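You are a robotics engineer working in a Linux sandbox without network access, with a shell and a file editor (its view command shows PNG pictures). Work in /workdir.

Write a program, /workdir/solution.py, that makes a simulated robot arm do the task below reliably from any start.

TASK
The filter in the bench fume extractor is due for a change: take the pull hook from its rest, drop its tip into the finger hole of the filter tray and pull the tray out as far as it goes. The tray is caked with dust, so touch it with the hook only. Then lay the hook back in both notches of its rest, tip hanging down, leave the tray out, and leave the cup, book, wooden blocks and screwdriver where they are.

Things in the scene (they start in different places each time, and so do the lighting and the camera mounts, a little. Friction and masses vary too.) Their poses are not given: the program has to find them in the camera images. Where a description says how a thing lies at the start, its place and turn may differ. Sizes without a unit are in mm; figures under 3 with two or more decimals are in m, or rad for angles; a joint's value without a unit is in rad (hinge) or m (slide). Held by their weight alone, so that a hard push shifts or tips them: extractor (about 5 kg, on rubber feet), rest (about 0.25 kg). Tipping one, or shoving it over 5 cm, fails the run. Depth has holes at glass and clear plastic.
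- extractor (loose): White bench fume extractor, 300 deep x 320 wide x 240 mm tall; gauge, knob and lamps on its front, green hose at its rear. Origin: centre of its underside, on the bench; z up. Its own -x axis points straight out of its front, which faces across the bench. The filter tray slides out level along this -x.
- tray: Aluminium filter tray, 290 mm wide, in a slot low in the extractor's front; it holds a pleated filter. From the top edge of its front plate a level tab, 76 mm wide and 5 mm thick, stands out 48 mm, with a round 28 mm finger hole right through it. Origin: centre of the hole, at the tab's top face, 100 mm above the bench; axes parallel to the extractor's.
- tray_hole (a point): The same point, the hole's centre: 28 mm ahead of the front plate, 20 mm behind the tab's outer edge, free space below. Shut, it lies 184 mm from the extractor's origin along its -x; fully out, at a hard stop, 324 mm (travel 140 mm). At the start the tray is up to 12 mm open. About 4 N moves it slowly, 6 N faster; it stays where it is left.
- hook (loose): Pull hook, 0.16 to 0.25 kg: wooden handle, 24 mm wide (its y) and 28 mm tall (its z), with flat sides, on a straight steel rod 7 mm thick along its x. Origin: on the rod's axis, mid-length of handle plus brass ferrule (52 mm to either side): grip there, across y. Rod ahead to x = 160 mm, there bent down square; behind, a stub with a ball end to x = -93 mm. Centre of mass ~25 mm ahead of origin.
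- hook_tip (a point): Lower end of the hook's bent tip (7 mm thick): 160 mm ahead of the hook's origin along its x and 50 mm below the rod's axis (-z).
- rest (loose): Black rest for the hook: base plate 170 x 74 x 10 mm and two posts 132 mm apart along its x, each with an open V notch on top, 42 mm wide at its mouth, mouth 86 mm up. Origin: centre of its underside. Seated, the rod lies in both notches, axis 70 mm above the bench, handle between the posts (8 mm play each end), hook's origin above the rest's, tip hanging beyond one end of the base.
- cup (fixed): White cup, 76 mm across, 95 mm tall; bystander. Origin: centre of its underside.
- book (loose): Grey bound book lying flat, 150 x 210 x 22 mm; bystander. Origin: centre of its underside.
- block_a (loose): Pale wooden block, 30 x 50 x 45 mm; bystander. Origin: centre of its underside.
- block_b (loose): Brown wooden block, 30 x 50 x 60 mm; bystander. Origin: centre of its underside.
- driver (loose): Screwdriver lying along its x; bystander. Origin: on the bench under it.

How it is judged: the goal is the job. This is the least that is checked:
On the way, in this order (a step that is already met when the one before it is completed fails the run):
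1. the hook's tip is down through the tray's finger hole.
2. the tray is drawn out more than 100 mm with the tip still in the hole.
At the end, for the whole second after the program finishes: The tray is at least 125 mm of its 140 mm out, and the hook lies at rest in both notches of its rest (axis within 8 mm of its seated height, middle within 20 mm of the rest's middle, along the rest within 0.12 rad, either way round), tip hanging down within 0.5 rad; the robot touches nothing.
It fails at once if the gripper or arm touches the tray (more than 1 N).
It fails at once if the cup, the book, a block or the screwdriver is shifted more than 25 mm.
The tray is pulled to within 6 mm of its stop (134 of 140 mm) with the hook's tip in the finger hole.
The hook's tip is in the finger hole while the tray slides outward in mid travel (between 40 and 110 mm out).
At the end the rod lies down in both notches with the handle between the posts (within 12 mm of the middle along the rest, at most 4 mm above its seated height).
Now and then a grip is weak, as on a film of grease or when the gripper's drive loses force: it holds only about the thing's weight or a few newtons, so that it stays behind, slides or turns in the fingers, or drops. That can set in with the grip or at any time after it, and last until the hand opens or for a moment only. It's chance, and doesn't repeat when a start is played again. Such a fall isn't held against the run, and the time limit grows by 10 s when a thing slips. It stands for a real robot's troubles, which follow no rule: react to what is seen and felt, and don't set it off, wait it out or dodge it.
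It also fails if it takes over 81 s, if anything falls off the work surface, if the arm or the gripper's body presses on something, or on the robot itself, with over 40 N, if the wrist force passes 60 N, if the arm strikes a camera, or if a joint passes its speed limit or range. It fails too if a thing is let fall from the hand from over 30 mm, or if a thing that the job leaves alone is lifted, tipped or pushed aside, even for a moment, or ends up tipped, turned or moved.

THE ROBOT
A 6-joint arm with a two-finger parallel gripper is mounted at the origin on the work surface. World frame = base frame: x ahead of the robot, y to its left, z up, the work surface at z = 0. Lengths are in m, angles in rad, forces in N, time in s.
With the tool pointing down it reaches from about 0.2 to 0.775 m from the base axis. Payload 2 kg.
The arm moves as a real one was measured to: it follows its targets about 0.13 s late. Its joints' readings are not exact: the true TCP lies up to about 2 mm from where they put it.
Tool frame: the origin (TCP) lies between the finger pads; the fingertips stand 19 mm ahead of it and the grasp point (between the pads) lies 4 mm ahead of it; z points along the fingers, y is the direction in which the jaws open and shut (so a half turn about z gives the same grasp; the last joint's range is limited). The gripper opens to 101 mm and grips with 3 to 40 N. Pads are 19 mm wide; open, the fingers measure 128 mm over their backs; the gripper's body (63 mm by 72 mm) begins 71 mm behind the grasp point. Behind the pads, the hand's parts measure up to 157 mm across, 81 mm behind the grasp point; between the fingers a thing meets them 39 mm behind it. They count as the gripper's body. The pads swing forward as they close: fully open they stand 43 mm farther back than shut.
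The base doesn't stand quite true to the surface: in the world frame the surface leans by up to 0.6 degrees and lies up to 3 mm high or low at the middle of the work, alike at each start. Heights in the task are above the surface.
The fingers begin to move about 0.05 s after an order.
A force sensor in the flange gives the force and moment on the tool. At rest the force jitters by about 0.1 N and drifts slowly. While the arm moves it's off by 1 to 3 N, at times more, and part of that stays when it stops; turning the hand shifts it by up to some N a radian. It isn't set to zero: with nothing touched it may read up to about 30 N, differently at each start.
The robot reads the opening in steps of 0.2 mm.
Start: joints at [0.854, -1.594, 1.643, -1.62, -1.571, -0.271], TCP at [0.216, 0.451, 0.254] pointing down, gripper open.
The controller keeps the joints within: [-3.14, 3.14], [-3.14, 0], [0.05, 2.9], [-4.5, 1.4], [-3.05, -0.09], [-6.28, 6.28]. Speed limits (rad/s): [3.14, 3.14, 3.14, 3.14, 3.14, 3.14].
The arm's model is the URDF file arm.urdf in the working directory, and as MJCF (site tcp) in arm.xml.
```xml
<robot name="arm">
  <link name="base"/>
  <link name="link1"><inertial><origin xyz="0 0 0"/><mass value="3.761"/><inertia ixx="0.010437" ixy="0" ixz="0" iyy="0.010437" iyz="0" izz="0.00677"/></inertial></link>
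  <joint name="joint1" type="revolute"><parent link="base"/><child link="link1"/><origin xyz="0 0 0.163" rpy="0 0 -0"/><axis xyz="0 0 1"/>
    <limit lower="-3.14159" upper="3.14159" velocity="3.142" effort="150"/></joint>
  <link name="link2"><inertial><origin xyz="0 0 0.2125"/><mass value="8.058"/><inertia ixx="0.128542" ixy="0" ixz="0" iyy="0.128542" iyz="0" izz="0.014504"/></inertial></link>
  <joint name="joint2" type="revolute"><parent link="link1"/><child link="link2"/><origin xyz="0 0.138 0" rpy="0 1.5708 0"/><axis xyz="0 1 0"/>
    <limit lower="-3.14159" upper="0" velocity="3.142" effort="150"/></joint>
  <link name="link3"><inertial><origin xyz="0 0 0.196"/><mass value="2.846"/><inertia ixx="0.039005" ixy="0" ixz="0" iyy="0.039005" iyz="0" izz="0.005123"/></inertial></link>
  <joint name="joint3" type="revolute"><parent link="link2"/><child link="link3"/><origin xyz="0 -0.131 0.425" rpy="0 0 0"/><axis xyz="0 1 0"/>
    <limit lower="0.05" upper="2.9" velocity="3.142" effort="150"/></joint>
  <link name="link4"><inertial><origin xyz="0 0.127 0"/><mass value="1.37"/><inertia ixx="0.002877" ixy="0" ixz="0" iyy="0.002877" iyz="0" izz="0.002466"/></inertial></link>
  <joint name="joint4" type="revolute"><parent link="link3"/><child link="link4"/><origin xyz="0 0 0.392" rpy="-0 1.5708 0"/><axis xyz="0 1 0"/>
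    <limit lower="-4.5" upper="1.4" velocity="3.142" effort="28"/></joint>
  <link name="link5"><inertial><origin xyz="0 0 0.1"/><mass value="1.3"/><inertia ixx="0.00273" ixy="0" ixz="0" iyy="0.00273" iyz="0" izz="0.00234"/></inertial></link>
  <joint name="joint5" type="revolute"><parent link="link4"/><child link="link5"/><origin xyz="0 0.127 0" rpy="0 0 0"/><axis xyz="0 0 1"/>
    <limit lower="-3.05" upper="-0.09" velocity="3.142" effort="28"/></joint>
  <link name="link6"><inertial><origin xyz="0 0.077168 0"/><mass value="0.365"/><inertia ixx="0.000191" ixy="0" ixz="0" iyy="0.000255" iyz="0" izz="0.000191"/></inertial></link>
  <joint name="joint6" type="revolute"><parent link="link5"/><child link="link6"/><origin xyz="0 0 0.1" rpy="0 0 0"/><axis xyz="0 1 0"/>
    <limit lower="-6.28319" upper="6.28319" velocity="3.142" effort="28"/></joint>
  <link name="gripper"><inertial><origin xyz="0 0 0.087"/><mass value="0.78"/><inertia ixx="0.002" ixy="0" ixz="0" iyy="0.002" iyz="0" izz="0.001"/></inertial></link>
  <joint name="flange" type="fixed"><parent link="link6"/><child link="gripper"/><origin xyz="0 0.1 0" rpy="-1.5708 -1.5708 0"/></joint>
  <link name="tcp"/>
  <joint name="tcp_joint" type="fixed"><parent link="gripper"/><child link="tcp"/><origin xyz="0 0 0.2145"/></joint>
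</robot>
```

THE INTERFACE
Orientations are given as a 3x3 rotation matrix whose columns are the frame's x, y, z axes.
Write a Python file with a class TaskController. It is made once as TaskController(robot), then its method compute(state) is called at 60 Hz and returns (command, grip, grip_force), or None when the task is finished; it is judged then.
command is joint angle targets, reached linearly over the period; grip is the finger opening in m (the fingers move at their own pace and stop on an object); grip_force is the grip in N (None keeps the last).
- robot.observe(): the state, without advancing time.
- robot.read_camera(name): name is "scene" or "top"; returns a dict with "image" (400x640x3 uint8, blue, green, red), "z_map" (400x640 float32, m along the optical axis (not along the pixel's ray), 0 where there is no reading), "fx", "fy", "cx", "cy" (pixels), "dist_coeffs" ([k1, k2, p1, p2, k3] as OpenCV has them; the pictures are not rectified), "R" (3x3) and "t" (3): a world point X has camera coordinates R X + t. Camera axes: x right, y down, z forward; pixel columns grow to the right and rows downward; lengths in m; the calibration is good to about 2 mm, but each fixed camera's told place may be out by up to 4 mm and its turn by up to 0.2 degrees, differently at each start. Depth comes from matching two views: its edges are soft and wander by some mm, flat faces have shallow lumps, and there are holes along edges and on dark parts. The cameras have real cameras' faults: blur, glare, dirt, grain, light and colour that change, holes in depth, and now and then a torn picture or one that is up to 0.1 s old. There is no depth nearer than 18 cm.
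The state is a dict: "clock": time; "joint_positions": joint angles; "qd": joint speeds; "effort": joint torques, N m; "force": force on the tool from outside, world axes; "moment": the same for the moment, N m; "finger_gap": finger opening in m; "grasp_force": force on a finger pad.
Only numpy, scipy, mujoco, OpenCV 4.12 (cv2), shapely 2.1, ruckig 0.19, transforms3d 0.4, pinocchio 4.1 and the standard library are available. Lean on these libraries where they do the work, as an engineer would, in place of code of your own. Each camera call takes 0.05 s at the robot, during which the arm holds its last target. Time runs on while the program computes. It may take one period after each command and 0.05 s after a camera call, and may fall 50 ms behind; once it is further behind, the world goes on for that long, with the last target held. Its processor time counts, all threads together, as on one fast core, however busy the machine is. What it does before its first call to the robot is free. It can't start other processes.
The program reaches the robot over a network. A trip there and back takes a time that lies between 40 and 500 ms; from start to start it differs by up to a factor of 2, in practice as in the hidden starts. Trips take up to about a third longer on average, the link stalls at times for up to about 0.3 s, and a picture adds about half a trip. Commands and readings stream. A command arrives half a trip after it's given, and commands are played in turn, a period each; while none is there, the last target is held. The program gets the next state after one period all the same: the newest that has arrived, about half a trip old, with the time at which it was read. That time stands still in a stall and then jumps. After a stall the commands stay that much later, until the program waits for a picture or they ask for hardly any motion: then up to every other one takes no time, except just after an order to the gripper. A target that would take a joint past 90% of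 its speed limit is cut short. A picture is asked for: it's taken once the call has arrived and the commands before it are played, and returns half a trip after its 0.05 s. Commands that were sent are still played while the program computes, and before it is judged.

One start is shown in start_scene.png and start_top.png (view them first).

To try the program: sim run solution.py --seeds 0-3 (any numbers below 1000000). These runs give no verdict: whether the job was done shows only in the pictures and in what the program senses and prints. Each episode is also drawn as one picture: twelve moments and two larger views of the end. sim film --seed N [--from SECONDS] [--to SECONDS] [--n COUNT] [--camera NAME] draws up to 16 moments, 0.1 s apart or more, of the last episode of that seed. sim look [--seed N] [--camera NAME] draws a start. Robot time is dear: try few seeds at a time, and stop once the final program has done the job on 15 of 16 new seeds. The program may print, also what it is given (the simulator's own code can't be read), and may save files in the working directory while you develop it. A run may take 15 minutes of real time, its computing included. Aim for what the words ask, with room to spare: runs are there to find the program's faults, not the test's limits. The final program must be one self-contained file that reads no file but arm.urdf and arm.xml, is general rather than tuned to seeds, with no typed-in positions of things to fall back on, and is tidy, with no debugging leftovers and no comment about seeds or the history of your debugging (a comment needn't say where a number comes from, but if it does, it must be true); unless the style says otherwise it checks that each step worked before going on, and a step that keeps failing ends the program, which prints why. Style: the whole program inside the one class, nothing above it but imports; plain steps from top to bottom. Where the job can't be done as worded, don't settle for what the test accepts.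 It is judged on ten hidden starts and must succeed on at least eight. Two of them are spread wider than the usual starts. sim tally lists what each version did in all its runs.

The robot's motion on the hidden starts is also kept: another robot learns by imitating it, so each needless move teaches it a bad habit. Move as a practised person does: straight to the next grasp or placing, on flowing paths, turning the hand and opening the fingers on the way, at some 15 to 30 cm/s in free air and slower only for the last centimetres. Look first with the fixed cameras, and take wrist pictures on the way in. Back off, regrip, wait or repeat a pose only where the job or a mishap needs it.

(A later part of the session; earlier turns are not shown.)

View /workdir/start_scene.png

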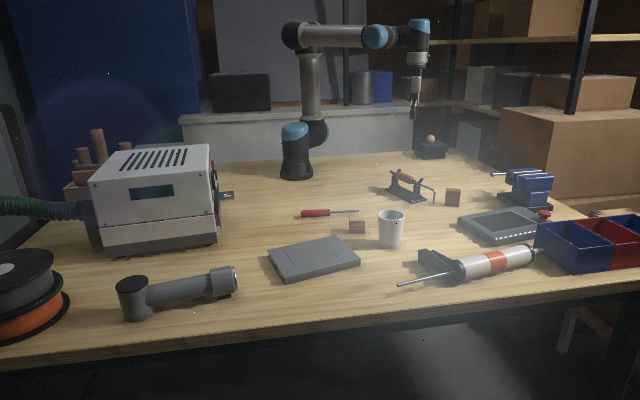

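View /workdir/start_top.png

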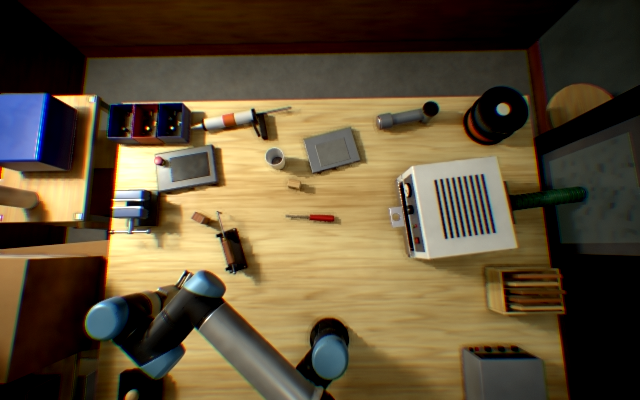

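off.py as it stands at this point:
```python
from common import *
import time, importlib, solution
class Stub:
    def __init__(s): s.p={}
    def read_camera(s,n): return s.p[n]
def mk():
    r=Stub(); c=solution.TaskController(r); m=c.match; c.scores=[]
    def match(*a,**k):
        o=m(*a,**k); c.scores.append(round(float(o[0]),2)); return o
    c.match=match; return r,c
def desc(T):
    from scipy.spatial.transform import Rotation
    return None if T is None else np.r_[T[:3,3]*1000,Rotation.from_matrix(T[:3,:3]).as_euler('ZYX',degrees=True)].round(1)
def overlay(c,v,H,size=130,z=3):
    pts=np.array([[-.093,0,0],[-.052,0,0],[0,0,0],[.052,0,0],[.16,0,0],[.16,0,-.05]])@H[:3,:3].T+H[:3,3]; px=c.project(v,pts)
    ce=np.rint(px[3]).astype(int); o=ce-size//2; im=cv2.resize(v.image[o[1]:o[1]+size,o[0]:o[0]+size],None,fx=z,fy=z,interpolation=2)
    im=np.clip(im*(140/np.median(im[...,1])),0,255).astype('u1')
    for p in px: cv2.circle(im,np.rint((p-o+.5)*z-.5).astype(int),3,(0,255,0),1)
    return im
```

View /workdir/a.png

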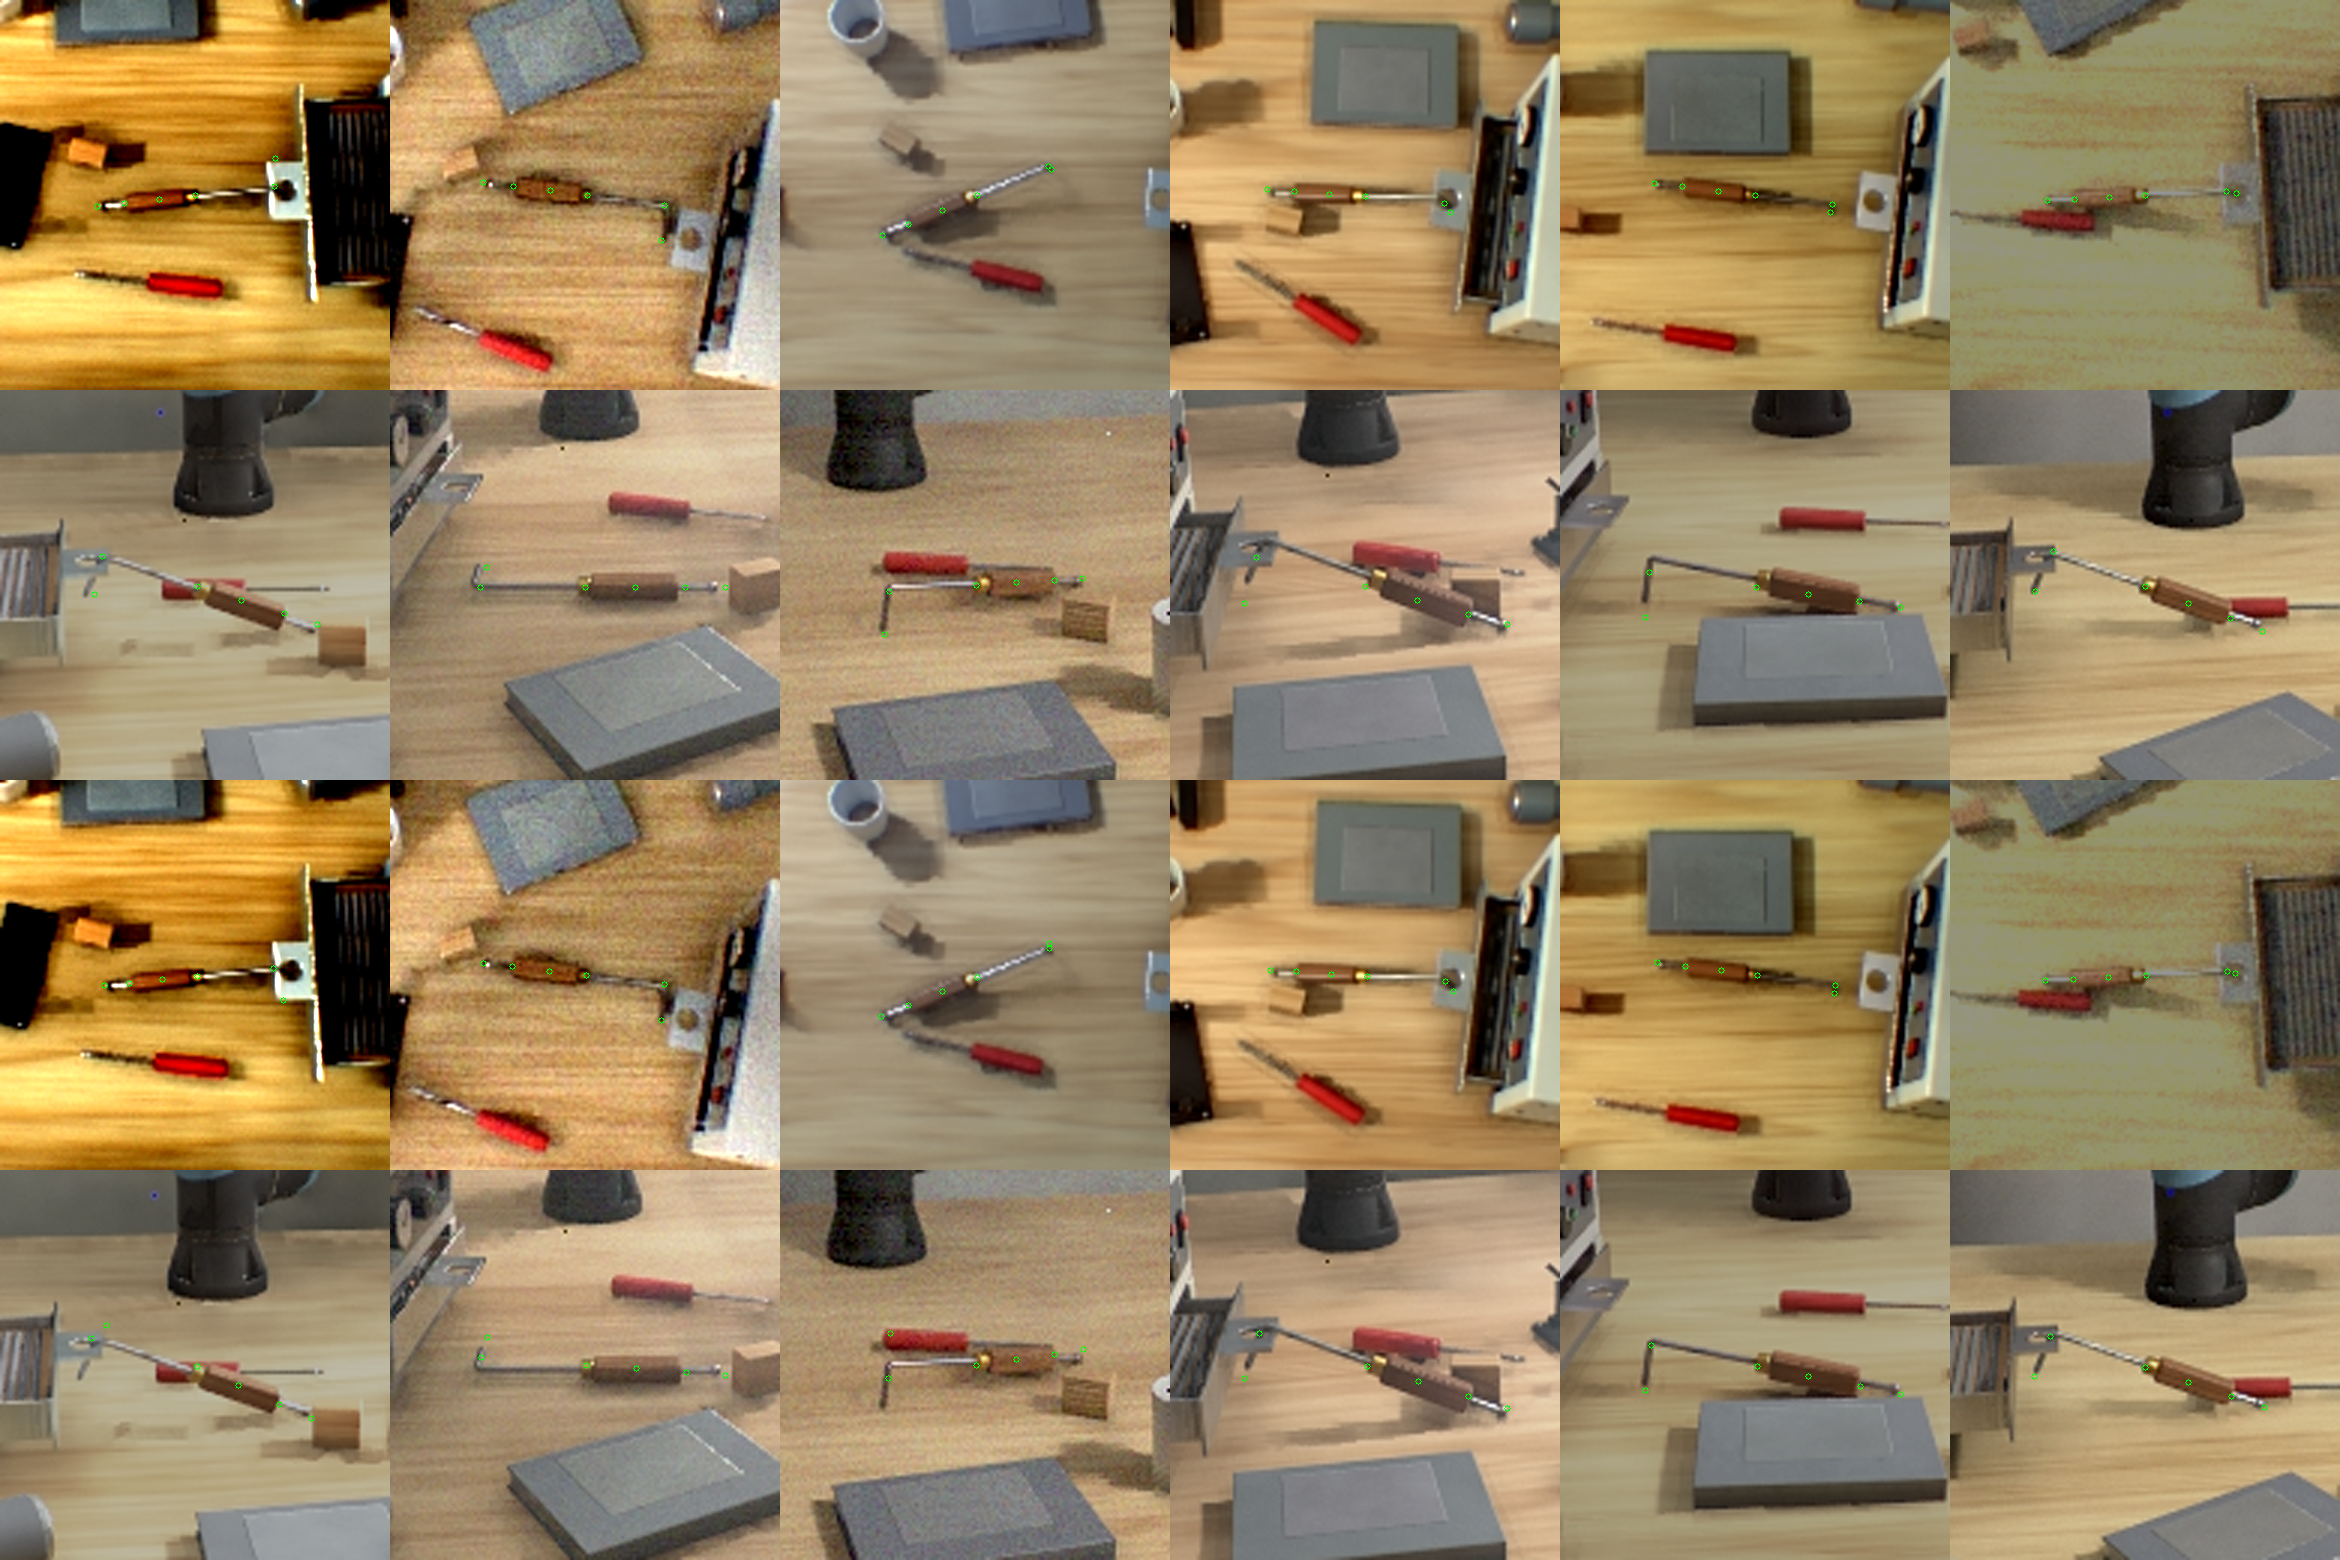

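```bash
cd /workdir; cat > t5.py <<'E'
from off import *
rows=[]
def crop(c,v,im,p,n=70,z=4):
    ce=np.rint(c.project(v,p)).astype(int); o=ce-n//2; return cv2.resize(im[o[1]:o[1]+n,o[0]:o[0]+n],None,fx=z,fy=z,interpolation=0)
g=lambda e: cv2.cvtColor(((e+1)*127).astype('u1'),8)
for i in (0,1,2,3,6):
    d=load()[i]; r,c=mk(); r.p['top']=d['top'][0]; c.find_things(); r.p['top']=d['top'][1]; r.p['scene']=d['scene'][1]
    row=[]
    for n in ('top','scene'):
        v=c.look(n); p=(c.seat@[.08,0,-.01,1])[:3]
        h=cv2.applyColorMap(np.clip((v.height+.02)/.13*255,0,255).astype('u1'),cv2.COLORMAP_TURBO); h[v.depth==0]=0
        row+=[crop(c,v,x,p) for x in (v.image,g(c.thin_lines(v)),h)]
    rows.append(np.hstack(row))
cv2.imwrite('a.png',np.vstack(rows))
E
python3 t5.py
```

View /workdir/a.png

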